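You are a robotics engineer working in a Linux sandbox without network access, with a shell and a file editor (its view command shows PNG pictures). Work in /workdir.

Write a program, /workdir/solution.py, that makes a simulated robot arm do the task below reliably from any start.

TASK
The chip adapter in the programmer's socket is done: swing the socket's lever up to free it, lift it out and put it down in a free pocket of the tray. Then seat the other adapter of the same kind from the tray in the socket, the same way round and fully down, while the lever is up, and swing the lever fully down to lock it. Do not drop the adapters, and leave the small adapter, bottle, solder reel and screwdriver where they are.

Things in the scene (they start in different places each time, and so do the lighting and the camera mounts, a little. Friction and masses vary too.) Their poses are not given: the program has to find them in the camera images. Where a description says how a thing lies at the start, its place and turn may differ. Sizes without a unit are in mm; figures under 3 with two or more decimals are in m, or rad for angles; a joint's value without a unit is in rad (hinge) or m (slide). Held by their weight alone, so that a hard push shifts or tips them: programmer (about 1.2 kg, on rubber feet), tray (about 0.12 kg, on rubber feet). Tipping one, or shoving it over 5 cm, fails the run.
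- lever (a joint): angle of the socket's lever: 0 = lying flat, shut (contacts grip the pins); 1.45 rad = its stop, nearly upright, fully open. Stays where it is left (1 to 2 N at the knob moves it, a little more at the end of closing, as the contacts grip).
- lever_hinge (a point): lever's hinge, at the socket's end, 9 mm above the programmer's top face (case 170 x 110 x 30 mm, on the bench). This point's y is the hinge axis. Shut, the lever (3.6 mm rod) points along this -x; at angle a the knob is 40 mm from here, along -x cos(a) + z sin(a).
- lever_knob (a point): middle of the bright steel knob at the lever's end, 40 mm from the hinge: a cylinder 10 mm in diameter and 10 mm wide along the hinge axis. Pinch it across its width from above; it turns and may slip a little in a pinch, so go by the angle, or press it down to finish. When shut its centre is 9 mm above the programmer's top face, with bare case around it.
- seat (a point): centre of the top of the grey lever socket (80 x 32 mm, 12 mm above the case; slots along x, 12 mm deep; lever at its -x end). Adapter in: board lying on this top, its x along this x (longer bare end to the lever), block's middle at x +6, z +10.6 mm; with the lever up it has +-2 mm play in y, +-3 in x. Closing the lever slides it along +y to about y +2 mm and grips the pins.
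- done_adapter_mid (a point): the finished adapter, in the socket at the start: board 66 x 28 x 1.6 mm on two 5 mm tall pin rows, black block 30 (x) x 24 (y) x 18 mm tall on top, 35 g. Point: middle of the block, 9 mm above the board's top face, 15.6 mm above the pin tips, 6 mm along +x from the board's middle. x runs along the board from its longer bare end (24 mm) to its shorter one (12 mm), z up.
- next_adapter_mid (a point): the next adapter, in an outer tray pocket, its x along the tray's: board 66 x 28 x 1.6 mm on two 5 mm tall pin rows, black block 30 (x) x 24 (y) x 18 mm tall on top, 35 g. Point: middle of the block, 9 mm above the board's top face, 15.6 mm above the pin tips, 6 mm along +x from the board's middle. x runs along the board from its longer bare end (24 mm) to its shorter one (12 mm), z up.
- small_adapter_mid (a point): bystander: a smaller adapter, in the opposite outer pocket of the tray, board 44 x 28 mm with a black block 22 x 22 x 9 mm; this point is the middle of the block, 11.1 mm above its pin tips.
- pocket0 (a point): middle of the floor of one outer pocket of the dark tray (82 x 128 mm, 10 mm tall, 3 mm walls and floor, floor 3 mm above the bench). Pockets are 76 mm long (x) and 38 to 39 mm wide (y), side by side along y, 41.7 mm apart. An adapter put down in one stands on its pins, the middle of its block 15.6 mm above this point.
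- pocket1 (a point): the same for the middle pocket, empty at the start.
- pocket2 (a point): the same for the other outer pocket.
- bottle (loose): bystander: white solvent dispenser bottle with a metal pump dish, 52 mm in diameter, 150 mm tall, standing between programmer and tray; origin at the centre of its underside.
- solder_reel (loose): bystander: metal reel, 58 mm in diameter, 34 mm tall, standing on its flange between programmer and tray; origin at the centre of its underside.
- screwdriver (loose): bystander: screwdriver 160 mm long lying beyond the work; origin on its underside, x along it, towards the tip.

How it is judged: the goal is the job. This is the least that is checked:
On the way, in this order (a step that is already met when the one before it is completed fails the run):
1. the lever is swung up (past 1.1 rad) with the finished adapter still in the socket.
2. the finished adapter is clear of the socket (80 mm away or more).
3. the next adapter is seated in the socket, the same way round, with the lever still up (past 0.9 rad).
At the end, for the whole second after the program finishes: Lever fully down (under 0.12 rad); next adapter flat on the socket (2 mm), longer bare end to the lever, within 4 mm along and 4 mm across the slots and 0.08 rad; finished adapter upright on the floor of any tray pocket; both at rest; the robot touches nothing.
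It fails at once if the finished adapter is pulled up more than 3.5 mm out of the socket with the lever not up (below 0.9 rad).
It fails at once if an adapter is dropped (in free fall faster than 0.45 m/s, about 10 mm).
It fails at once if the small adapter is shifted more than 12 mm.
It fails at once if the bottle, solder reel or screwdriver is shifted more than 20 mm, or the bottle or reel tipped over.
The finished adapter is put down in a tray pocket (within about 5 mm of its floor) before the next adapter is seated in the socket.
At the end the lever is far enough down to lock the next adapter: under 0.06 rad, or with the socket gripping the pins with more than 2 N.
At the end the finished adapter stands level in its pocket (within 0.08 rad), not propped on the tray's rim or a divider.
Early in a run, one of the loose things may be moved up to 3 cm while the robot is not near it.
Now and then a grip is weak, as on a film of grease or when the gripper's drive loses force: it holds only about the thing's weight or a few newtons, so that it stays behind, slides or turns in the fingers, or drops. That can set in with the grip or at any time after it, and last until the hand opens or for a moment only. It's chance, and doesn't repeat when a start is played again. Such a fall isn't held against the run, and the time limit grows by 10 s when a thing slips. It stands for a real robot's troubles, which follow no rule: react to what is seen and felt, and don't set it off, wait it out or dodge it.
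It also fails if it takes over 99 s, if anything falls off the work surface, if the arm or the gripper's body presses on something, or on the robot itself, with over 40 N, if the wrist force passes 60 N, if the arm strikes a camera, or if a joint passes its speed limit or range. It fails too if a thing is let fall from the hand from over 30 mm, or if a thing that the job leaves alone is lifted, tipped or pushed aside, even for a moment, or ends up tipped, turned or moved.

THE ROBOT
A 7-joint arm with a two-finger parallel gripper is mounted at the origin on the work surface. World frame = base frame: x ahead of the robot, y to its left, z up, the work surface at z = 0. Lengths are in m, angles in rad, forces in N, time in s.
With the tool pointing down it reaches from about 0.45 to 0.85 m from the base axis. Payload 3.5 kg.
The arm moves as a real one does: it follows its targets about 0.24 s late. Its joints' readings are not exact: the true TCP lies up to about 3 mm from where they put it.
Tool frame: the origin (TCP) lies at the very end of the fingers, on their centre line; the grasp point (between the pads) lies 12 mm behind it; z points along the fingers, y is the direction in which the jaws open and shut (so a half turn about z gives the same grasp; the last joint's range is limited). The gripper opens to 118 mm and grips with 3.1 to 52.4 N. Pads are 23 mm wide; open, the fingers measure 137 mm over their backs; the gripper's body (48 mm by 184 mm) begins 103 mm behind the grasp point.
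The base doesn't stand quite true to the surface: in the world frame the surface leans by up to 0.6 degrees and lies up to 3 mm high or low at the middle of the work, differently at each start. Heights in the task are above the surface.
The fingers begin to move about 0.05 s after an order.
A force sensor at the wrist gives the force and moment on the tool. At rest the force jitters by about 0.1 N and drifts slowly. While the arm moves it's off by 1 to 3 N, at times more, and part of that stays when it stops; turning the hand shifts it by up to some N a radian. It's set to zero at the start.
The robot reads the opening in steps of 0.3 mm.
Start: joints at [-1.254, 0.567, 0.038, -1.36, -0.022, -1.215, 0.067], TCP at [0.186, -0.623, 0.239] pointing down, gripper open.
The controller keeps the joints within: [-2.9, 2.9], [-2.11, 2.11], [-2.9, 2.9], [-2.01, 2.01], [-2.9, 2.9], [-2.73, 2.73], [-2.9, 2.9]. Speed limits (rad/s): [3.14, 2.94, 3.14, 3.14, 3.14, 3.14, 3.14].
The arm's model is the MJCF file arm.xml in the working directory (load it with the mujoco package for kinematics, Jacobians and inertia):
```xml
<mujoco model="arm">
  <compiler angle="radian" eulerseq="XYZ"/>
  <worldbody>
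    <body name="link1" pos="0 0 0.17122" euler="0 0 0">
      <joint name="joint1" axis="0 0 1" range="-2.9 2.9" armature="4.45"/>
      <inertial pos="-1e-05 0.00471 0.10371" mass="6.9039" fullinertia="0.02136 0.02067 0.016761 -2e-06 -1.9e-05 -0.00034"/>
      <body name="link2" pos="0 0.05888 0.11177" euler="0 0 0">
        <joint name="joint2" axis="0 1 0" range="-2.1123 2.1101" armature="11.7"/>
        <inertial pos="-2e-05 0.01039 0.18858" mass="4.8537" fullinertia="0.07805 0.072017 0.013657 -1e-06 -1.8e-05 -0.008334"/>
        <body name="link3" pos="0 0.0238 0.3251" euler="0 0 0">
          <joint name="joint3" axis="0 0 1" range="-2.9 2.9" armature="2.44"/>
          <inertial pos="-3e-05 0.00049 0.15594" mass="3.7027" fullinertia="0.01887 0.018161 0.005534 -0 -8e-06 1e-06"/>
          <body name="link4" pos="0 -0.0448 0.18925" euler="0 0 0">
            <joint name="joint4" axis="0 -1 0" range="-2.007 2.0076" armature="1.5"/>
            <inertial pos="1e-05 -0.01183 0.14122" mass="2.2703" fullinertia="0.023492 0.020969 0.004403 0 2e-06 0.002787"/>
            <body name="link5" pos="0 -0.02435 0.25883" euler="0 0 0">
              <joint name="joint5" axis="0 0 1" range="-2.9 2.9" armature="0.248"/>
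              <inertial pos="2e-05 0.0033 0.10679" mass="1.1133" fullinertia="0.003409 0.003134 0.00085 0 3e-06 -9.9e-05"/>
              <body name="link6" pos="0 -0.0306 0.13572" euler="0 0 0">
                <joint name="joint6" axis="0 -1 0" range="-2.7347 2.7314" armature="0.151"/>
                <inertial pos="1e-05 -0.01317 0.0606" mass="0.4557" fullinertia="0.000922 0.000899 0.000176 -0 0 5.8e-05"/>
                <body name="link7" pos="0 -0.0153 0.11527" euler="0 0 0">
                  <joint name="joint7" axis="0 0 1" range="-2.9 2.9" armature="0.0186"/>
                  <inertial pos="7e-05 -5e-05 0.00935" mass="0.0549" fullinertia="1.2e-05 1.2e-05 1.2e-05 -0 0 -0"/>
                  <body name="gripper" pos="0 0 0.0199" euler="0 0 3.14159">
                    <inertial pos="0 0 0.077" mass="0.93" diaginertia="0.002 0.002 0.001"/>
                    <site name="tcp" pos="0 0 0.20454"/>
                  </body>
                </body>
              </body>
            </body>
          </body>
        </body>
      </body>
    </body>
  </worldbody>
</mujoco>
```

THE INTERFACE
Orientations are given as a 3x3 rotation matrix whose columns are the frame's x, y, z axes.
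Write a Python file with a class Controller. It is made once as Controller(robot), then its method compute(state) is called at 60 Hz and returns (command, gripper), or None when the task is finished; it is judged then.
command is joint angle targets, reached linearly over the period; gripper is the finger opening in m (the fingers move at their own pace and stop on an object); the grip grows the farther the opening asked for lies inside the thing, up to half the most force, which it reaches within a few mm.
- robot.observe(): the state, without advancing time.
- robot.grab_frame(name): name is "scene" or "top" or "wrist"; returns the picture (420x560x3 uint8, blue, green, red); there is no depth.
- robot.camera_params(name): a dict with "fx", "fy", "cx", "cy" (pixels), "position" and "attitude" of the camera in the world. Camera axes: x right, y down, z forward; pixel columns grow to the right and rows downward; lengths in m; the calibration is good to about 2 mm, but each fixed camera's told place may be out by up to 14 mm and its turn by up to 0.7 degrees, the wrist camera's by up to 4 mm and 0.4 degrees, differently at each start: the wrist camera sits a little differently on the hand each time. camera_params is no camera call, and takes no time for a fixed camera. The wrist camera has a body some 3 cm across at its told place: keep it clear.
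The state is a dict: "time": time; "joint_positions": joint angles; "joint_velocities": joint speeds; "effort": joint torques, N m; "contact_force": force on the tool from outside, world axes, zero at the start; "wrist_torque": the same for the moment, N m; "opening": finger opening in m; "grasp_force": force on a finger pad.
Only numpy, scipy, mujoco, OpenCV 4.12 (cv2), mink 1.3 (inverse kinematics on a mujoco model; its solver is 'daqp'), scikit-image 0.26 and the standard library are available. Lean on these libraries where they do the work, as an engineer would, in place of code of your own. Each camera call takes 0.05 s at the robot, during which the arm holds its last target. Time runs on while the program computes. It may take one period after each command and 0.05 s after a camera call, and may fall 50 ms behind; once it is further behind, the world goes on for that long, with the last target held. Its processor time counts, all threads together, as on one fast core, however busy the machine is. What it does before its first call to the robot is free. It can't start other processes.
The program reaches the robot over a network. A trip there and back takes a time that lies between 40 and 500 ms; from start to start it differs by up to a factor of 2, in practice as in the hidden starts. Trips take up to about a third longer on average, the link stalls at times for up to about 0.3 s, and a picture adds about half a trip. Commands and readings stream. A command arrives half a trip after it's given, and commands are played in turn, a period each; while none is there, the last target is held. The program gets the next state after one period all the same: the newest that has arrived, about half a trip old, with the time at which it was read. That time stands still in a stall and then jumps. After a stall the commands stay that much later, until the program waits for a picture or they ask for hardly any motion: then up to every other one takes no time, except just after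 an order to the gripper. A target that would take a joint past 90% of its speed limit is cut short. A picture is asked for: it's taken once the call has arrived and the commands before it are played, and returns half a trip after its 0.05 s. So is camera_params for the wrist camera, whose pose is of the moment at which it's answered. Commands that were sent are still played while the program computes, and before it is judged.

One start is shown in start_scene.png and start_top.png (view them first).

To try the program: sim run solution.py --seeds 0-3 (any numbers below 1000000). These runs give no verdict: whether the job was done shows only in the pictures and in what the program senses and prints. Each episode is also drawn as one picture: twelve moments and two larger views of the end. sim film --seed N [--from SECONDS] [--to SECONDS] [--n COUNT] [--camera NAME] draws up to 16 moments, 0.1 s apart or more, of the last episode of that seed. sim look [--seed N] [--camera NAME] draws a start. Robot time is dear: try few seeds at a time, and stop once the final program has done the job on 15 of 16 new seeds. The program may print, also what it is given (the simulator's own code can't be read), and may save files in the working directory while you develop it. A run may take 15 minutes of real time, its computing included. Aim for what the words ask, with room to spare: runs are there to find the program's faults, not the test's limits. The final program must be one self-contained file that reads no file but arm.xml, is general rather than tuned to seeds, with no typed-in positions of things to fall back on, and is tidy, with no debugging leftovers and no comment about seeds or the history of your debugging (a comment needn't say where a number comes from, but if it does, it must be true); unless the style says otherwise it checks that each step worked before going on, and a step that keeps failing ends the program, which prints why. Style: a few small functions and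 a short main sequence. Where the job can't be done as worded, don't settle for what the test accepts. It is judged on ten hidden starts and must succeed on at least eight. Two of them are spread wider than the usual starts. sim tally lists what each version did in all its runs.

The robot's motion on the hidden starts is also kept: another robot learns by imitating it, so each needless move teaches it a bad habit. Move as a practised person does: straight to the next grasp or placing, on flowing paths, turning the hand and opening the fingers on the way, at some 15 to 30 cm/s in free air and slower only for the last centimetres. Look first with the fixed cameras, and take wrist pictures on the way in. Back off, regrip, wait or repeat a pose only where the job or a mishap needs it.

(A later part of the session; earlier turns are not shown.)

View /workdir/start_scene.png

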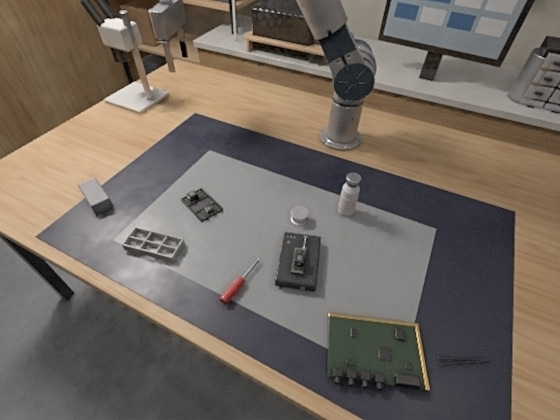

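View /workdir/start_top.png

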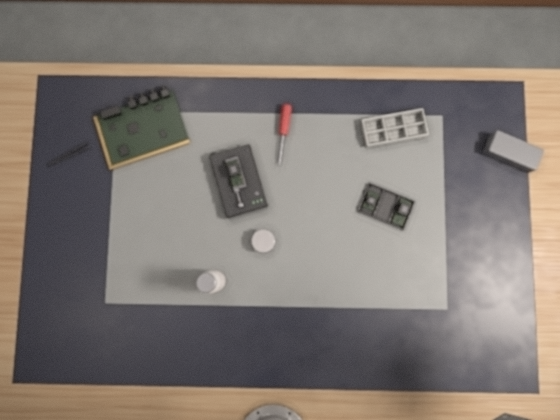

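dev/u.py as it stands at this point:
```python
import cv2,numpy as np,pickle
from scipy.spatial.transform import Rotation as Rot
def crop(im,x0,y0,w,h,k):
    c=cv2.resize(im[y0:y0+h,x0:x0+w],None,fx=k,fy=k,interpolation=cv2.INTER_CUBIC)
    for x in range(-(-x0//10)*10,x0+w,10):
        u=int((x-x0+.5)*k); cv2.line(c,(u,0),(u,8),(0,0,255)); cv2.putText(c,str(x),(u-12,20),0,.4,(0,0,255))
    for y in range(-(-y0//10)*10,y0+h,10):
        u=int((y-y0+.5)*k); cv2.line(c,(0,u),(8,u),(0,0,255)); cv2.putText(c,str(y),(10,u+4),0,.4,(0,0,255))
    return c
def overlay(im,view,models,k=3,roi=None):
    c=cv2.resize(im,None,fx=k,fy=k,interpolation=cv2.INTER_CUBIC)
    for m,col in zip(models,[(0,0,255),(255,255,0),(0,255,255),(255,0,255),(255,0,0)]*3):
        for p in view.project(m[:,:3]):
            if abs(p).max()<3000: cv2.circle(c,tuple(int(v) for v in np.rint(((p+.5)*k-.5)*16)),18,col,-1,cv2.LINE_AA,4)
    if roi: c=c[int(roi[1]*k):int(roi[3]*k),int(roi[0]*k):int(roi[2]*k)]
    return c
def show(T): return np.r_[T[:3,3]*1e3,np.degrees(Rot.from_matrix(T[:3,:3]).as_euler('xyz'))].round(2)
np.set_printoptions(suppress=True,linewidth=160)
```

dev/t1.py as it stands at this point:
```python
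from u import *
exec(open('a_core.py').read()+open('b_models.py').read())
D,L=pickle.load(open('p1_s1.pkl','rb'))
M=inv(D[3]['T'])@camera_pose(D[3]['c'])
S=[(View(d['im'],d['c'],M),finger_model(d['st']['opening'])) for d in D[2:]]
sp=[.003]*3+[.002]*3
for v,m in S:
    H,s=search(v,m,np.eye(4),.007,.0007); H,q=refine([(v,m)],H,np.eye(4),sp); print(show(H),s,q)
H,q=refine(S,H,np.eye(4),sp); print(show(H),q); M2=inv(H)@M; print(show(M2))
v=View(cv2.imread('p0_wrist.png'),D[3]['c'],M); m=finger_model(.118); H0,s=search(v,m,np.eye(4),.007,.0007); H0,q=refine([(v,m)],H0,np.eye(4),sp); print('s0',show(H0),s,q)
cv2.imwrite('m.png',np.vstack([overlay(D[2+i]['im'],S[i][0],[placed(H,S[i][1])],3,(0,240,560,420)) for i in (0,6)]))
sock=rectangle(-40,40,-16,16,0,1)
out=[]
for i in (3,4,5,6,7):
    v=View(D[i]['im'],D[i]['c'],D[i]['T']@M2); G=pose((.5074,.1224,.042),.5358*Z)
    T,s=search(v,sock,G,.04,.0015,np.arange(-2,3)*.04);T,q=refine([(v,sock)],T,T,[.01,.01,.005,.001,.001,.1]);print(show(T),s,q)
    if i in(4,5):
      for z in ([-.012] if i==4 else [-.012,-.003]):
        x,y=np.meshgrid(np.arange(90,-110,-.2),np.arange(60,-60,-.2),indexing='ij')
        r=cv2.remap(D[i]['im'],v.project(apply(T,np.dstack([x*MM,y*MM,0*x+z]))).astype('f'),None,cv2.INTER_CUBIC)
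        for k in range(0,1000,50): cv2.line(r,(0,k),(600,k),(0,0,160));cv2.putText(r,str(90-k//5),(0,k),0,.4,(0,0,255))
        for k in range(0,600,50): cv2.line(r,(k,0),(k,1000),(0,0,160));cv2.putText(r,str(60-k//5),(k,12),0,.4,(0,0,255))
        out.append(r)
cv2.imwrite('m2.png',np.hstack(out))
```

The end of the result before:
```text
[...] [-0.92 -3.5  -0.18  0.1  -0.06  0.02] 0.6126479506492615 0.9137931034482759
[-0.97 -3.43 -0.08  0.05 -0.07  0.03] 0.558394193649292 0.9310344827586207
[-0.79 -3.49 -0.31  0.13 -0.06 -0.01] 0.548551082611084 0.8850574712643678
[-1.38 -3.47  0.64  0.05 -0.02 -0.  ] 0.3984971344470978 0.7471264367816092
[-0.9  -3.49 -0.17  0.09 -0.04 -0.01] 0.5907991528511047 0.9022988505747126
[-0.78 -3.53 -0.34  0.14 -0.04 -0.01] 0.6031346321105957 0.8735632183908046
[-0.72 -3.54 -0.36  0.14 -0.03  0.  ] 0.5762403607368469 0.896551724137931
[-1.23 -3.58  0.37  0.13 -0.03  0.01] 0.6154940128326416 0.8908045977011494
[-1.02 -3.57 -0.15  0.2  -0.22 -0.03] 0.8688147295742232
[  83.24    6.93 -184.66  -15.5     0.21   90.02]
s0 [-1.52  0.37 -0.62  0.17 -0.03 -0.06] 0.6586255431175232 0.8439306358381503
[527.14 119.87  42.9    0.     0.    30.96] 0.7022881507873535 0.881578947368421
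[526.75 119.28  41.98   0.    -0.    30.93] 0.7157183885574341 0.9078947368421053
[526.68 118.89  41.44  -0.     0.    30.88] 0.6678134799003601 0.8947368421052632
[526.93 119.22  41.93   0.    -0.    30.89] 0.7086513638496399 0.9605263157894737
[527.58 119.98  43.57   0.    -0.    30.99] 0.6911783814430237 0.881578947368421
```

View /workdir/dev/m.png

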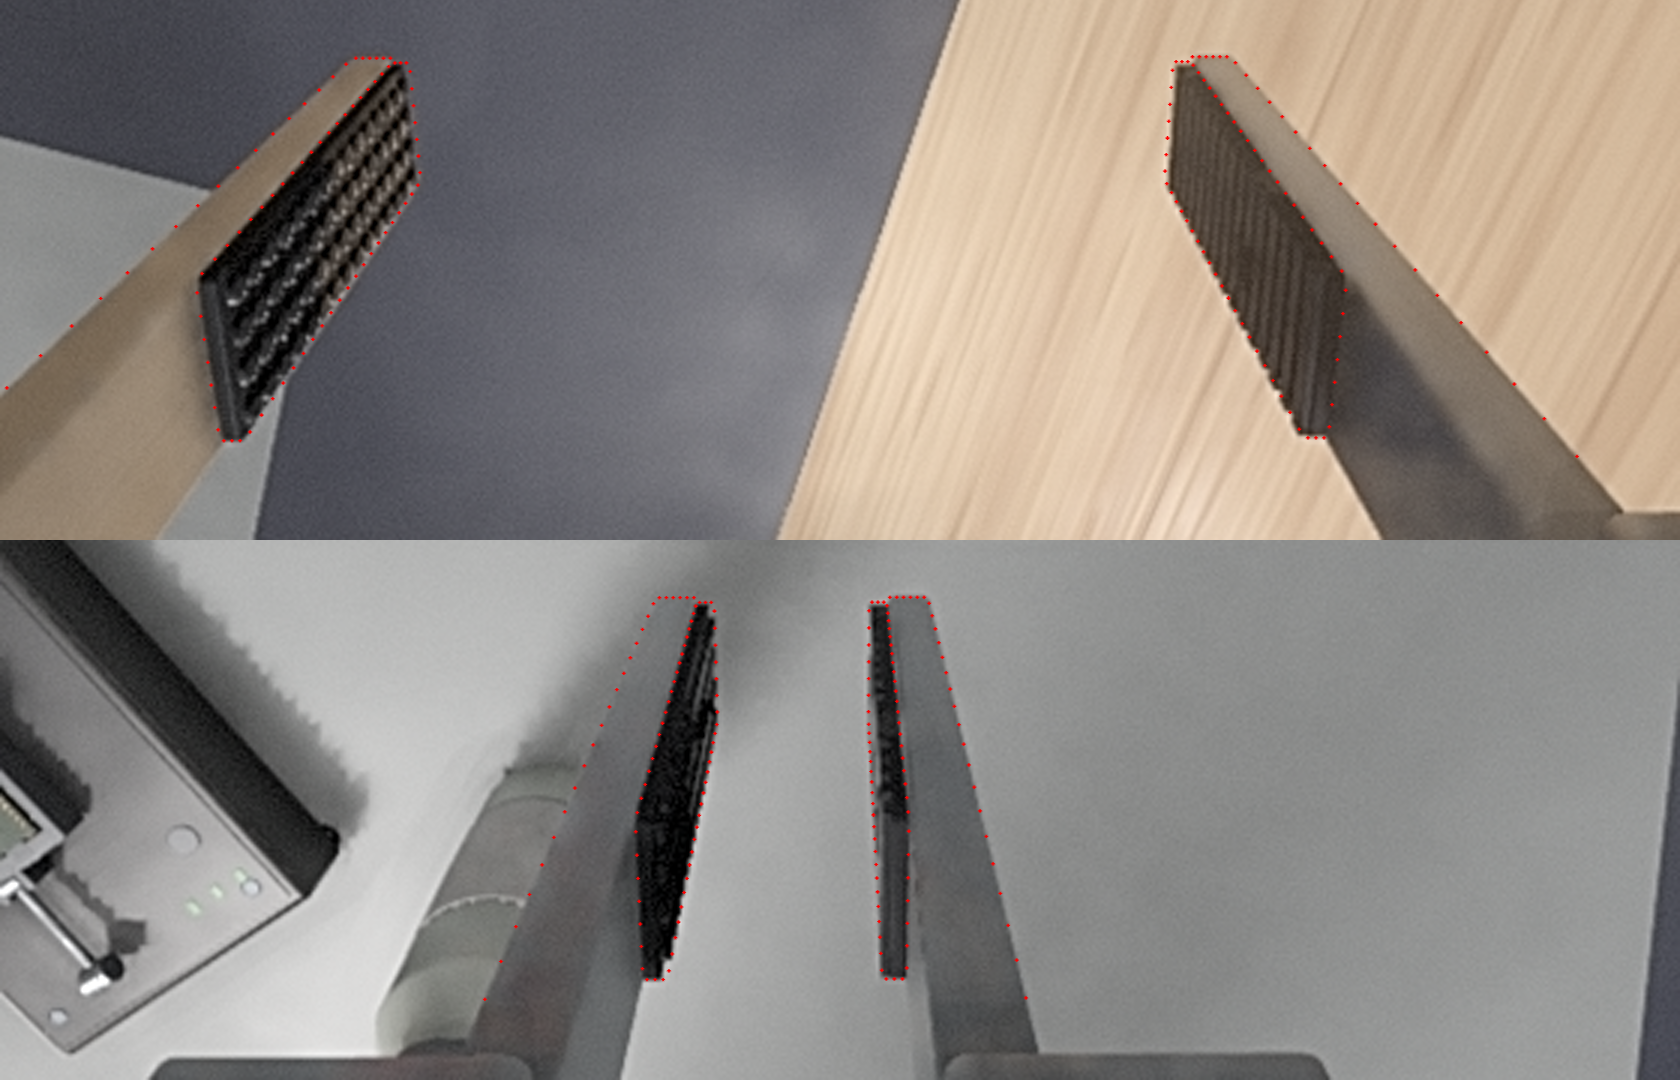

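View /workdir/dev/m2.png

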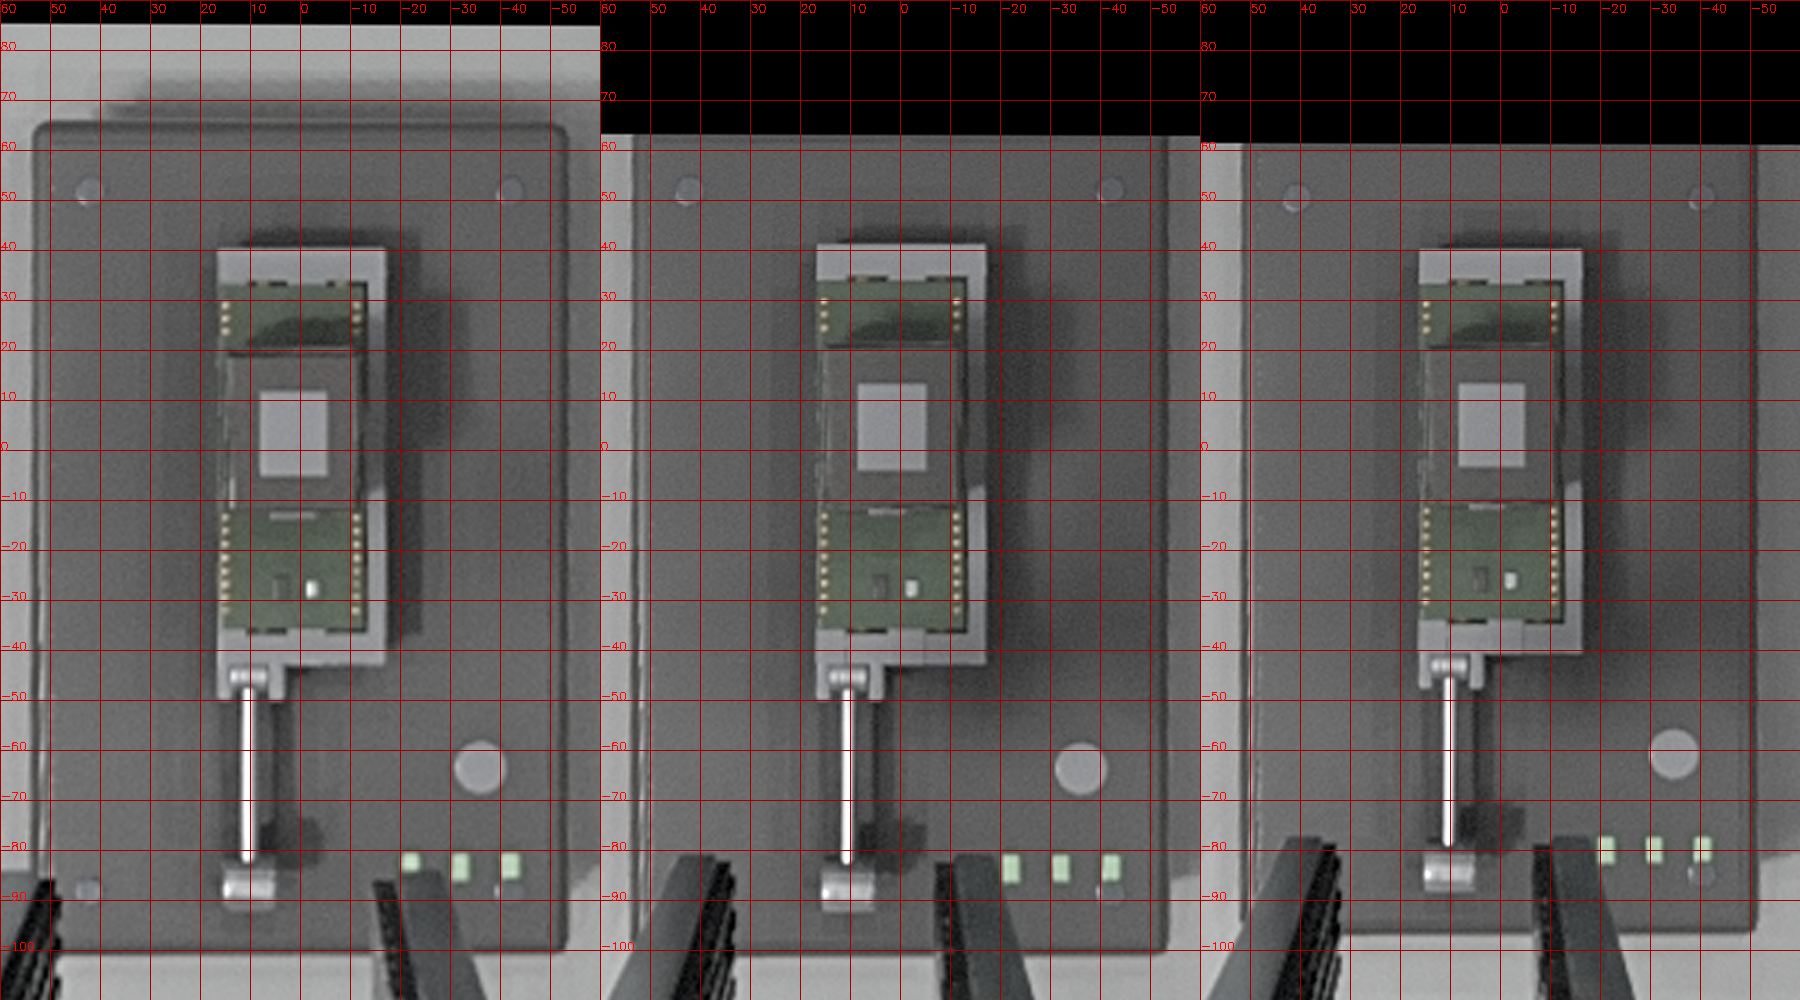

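```bash
cd /workdir/dev; cat > bundle.py <<'E'
from u import *
from scipy.optimize import least_squares
exec(open('a_core.py').read()+open('b_models.py').read())
P0=dict(sx=(40,.05),sy=(16,.1),cx0=(-103,2),cx1=(67,2),cy=(55,.5),cz=(-19,4),czz=(-16,4),lx=(-83.4,1),ly=(-32,1),lz=(-11.5,.5),lw=(2.5,.5),lh=(1.6,.5),bx=(-63.6,1),by=(-36,1),br=(5,.5),
 ax=(33,.3),ay=(14,.3),kx=(7.5,.5),ky=(6,.5),kz=(19.8,.3),dy=(12.5,.5),dr=(.7,.2),tx=(41,.2),ty=(64,.2),ix=(38,.3),iy=(61,.3),dv=(20.83,.5),dw=(1.5,.3))
def models(p):
    g=type('P',(),dict(zip(P0,p)))
    def R(x0,x1,y0,y1,z,s,n=(8,4),**k):
        return np.vstack([E((x0,y0,z),(x1,y0,z),s*Y,n[0],**k),E((x0,y1,z),(x1,y1,z),-s*Y,n[0],**k),E((x0,y0,z),(x0,y1,z),s*X,n[1],**k),E((x1,y0,z),(x1,y1,z),-s*X,n[1],**k)])
    def E(a,b,br,n,**k): return edge(a,b,br,step=norm(np.subtract(a,b))/n,**k)
    prog=np.vstack([R(-g.sx,g.sx,-g.sy,g.sy,0,1,(20,12))]+[E((-95,s*g.cy,g.cz),(60,s*g.cy,g.cz),s*Y,25) for s in(1,-1)]+[E((g.cx0,-48,g.czz),(g.cx0,48,g.czz),-X,16),E((g.cx1,-48,g.cz),(g.cx1,48,g.cz),X,8)]+
      [R(g.lx-g.lw,g.lx+g.lw,g.ly+o-g.lh,g.ly+o+g.lh,g.lz,1,(2,1)) for o in(-10,0,10)]+[disc(np.array([g.bx,g.by,g.lz]),g.br,12)])
    ad=np.vstack([R(-g.ax,g.ax,-g.ay,g.ay,1.6,1,(16,9),channel=1,reverse=0),R(6-g.kx,6+g.kx,-g.ky,g.ky,g.kz,1,(6,5))]+[E((x-.1,s*g.dy+t*g.dr,1.9),(x+.1,s*g.dy+t*g.dr,1.9),-t*Y,1,reverse=0) for x in (np.r_[0:8,21:24]-11.5)*2.54 for s in(1,-1) for t in(1,-1)])
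    tr=np.vstack([R(-g.tx,g.tx,-g.ty,g.ty,7,-1,(16,24)),R(-g.ix,g.ix,-g.iy,g.iy,7,-1,(16,24))]+[E((-36,s*g.dv+t*g.dw,7),(36,s*g.dv+t*g.dw,7),-t*Y,12) for s in(1,-1) for t in(1,-1)])
    return dict(prog=prog,ad=ad,tray=tr)
if __name__=='__main__':
  D,L=pickle.load(open('p1_s1.pkl','rb'))
  M=inv(D[3]['T'])@camera_pose(D[3]['c']); M2=inv(pose((-.95e-3,-3.5e-3,-.15e-3),np.radians([.15,-.15,0])))@M
  p0=np.array([v[0] for v in P0.values()],float);sg=np.array([v[1] for v in P0.values()]); ms=models(p0)
  obs=[];poses=[];ims={}
  TG=pose((.615,-.151,.003),-.07*Z)
  for name,G,idx in(('prog',pose((.527,.119,.042),.54*Z),range(3,8)),('ad',pose((.527,.119,.042),.54*Z),range(3,8)),('tray',TG,range(8,12)),('ad',TG@pose((0,-.042,.005)),range(8,12))):
    for i in idx:
      d=D[i];h=d['st']['opening']*500
      v=View(d['im'],d['c'],d['T']@M2,[box(d['T'],(-12,s*(h-1),1),(12,s*(h+12),-120)) for s in(1,-1)])
      sol=[((-9,-12,2),(21,12,19.5))] if name=='ad' else []
      T,s=search(v,ms[name],G,.02,.0015,np.arange(-2,3)*.04);T,q=refine([(v,ms[name])],T,T,[.01,.01,.005,.005,.005,.1],sol);print(name,show(T),round(s,2),round(q,2))
      vis=v.sees(apply(T,ms[name][:,:3]),[box(T,*b) for b in sol])
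      obs.append((name,len(poses),v,d['T'],vis)); ims.setdefault(i,[v,[]])[1].append(placed(T,ms[name][vis]))
    poses.append(T)
  cv2.imwrite('m.png',np.hstack([overlay(D[4]['im'],*ims[4],4,(180,20,400,320)),overlay(D[10]['im'],*ims[10],4,(170,60,430,360))]))
  n=len(p0);x=np.zeros(n+3+6*len(poses))
  def state(x):
    ms=models(p0+x[:n]);out=[]
    for name,k,v,T,vis in obs:
      v.camera=T@pose(rotvec=x[n:n+3]*1e-3)@M2; e=x[n+3+6*k:][:6]*1e-3
      out.append((v,placed(poses[k]@pose(e[:3],e[3:]),ms[name][vis])))
    return out
  for w in (4,3,2):
    tg=[]
    for v,m in state(x):
      nr,o,c=match_edges(v,m,w); tg.append((nr,(v.project(m[:,:3])*nr).sum(1)+o,np.clip(c/6,0,1)))
    f=lambda x:np.hstack([((v.project(m[:,:3])*nr).sum(1)-t)*c for (v,m),(nr,t,c) in zip(state(x),tg)]+[np.tile(x[:n]/sg*.2,16),x[n:]/20])
    x=least_squares(f,x,loss='cauchy',f_scale=.5,max_nfev=12).x
  print(dict(zip(P0,(p0+x[:n]).round(2).tolist())),x[n:n+3])
  for k,T in enumerate(poses): e=x[n+3+6*k:][:6]*1e-3; print(show(T@pose(e[:3],e[3:])))
E
OMP_NUM_THREADS=1 python bundle.py; python -c "
from u import *
import glob
a=[cv2.resize(cv2.imread(f'looks/scene_{i}.png')[140:260,240:360],None,fx=3,fy=3,interpolation=2) for i in range(10,25)]
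cv2.imwrite('m2.png',np.vstack([np.hstack(a[i:i+5]) for i in range(0,15,5)]))"
```

View /workdir/dev/m.png

View /workdir/dev/m2.png

```text
prog [526.76 119.93  41.37   0.11   0.01  30.93] 0.75 0.95
prog [526.54 119.33  41.52   0.07   0.01  30.93] 0.75 0.93
prog [526.53 119.04  42.09   0.04  -0.08  30.88] 0.69 0.96
prog [526.69 119.2   42.01   0.01   0.07  30.87] 0.6 0.9
prog [527.05 119.89  41.79   0.08   0.03  30.93] 0.68 0.9
ad [525.61 121.68  41.74   0.05   0.06  30.77] 0.52 0.85
ad [525.52 121.1   41.92   0.08   0.05  30.83] 0.53 0.84
ad [525.53 120.76  42.51   0.09   0.06  30.91] 0.55 0.85
ad [526.15 121.26  43.16   0.13  -0.02  30.97] 0.53 0.8
ad [526.06 121.79  42.58   0.05   0.03  30.9 ] 0.53 0.83
tray [ 625.57 -170.44    0.54   -0.01    0.01   -6.08] 0.58 0.88
tray [ 625.15 -170.85    0.74   -0.01    0.07   -6.11] 0.63 0.9
tray [ 624.92 -171.02    0.77   -0.1     0.19   -6.04] 0.59 0.87
tray [ 625.62 -170.49    0.65   -0.01    0.02   -6.09] 0.58 0.9
ad [ 622.18 -210.95   12.53   -0.01    0.05   -6.01] 0.49 0.87
ad [ 622.17 -210.9    12.91    0.      0.11   -6.05] 0.48 0.92
ad [ 621.63 -211.4    10.32    0.01    0.08   -6.03] 0.49 0.88
ad [ 622.27 -210.91   12.73   -0.01    0.04   -6.14] 0.48 0.86
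{'sx': 40.01, 'sy': 16.1, 'cx0': -102.24, 'cx1': 66.29, 'cy': 54.81, 'cz': -16.95, 'czz': -14.52, 'lx': -83.06, 'ly': -32.08, 'lz': -11.53, 'lw': 2.58, 'lh': 1.66, 'bx': -63.36, 'by': -36.12, 'br': 5.09, 'ax': 33.33, 'ay': 14.65, 'kx': 7.55, 'ky': 6.05, 'kz': 19.89, 'dy': 12.65, 'dr': 0.85, 'tx': 41.53, 'ty': 63.98, 'ix': 37.87, 'iy': 60.9, 'dv': 20.77, 'dw': 1.45} [-4.70084501 -5.00485391  0.83249594]
[526.46 118.71  40.91  -0.13   0.61  30.82]
[525.11 120.38  39.58   0.49   0.87  30.82]
[ 624.77 -171.33    0.91   -0.48    0.78   -6.13]
[ 619.52 -212.43    6.8    -0.2     1.99   -6.42]
```

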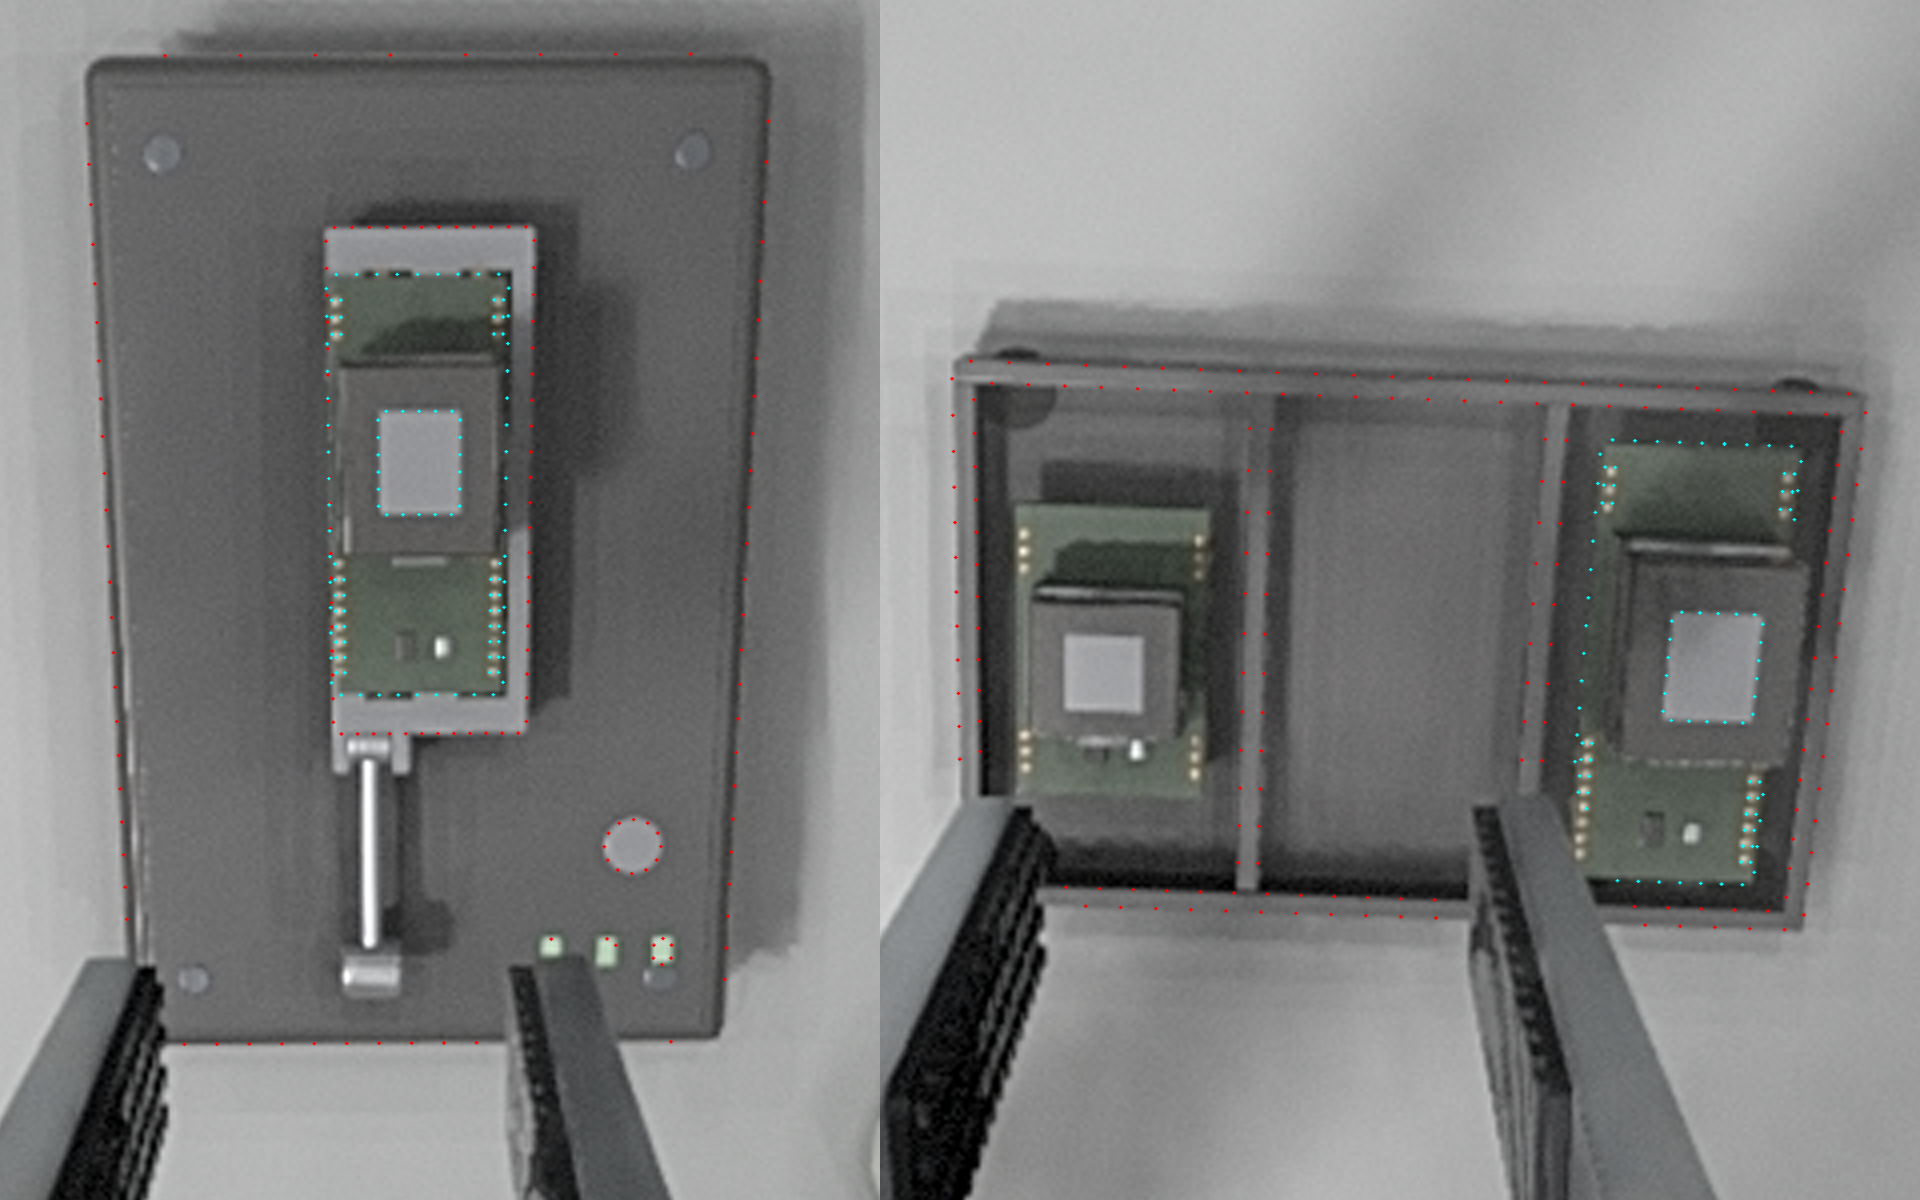

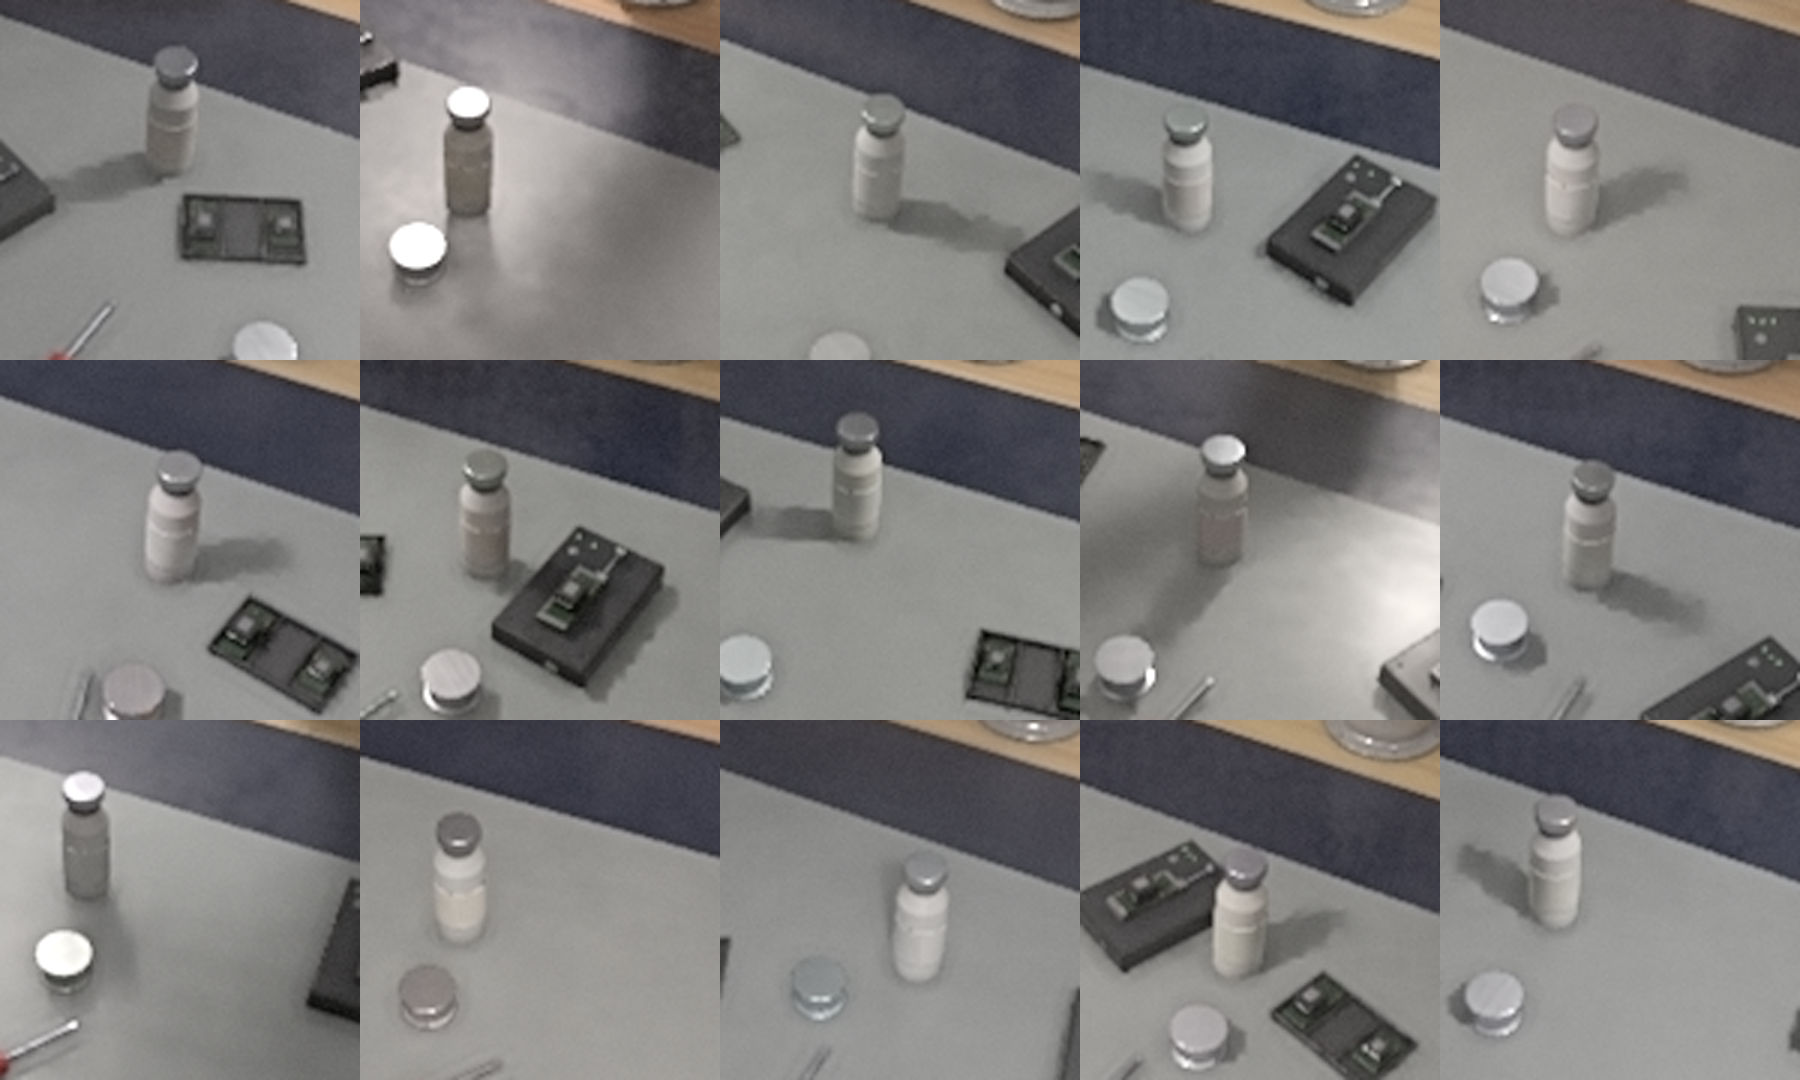

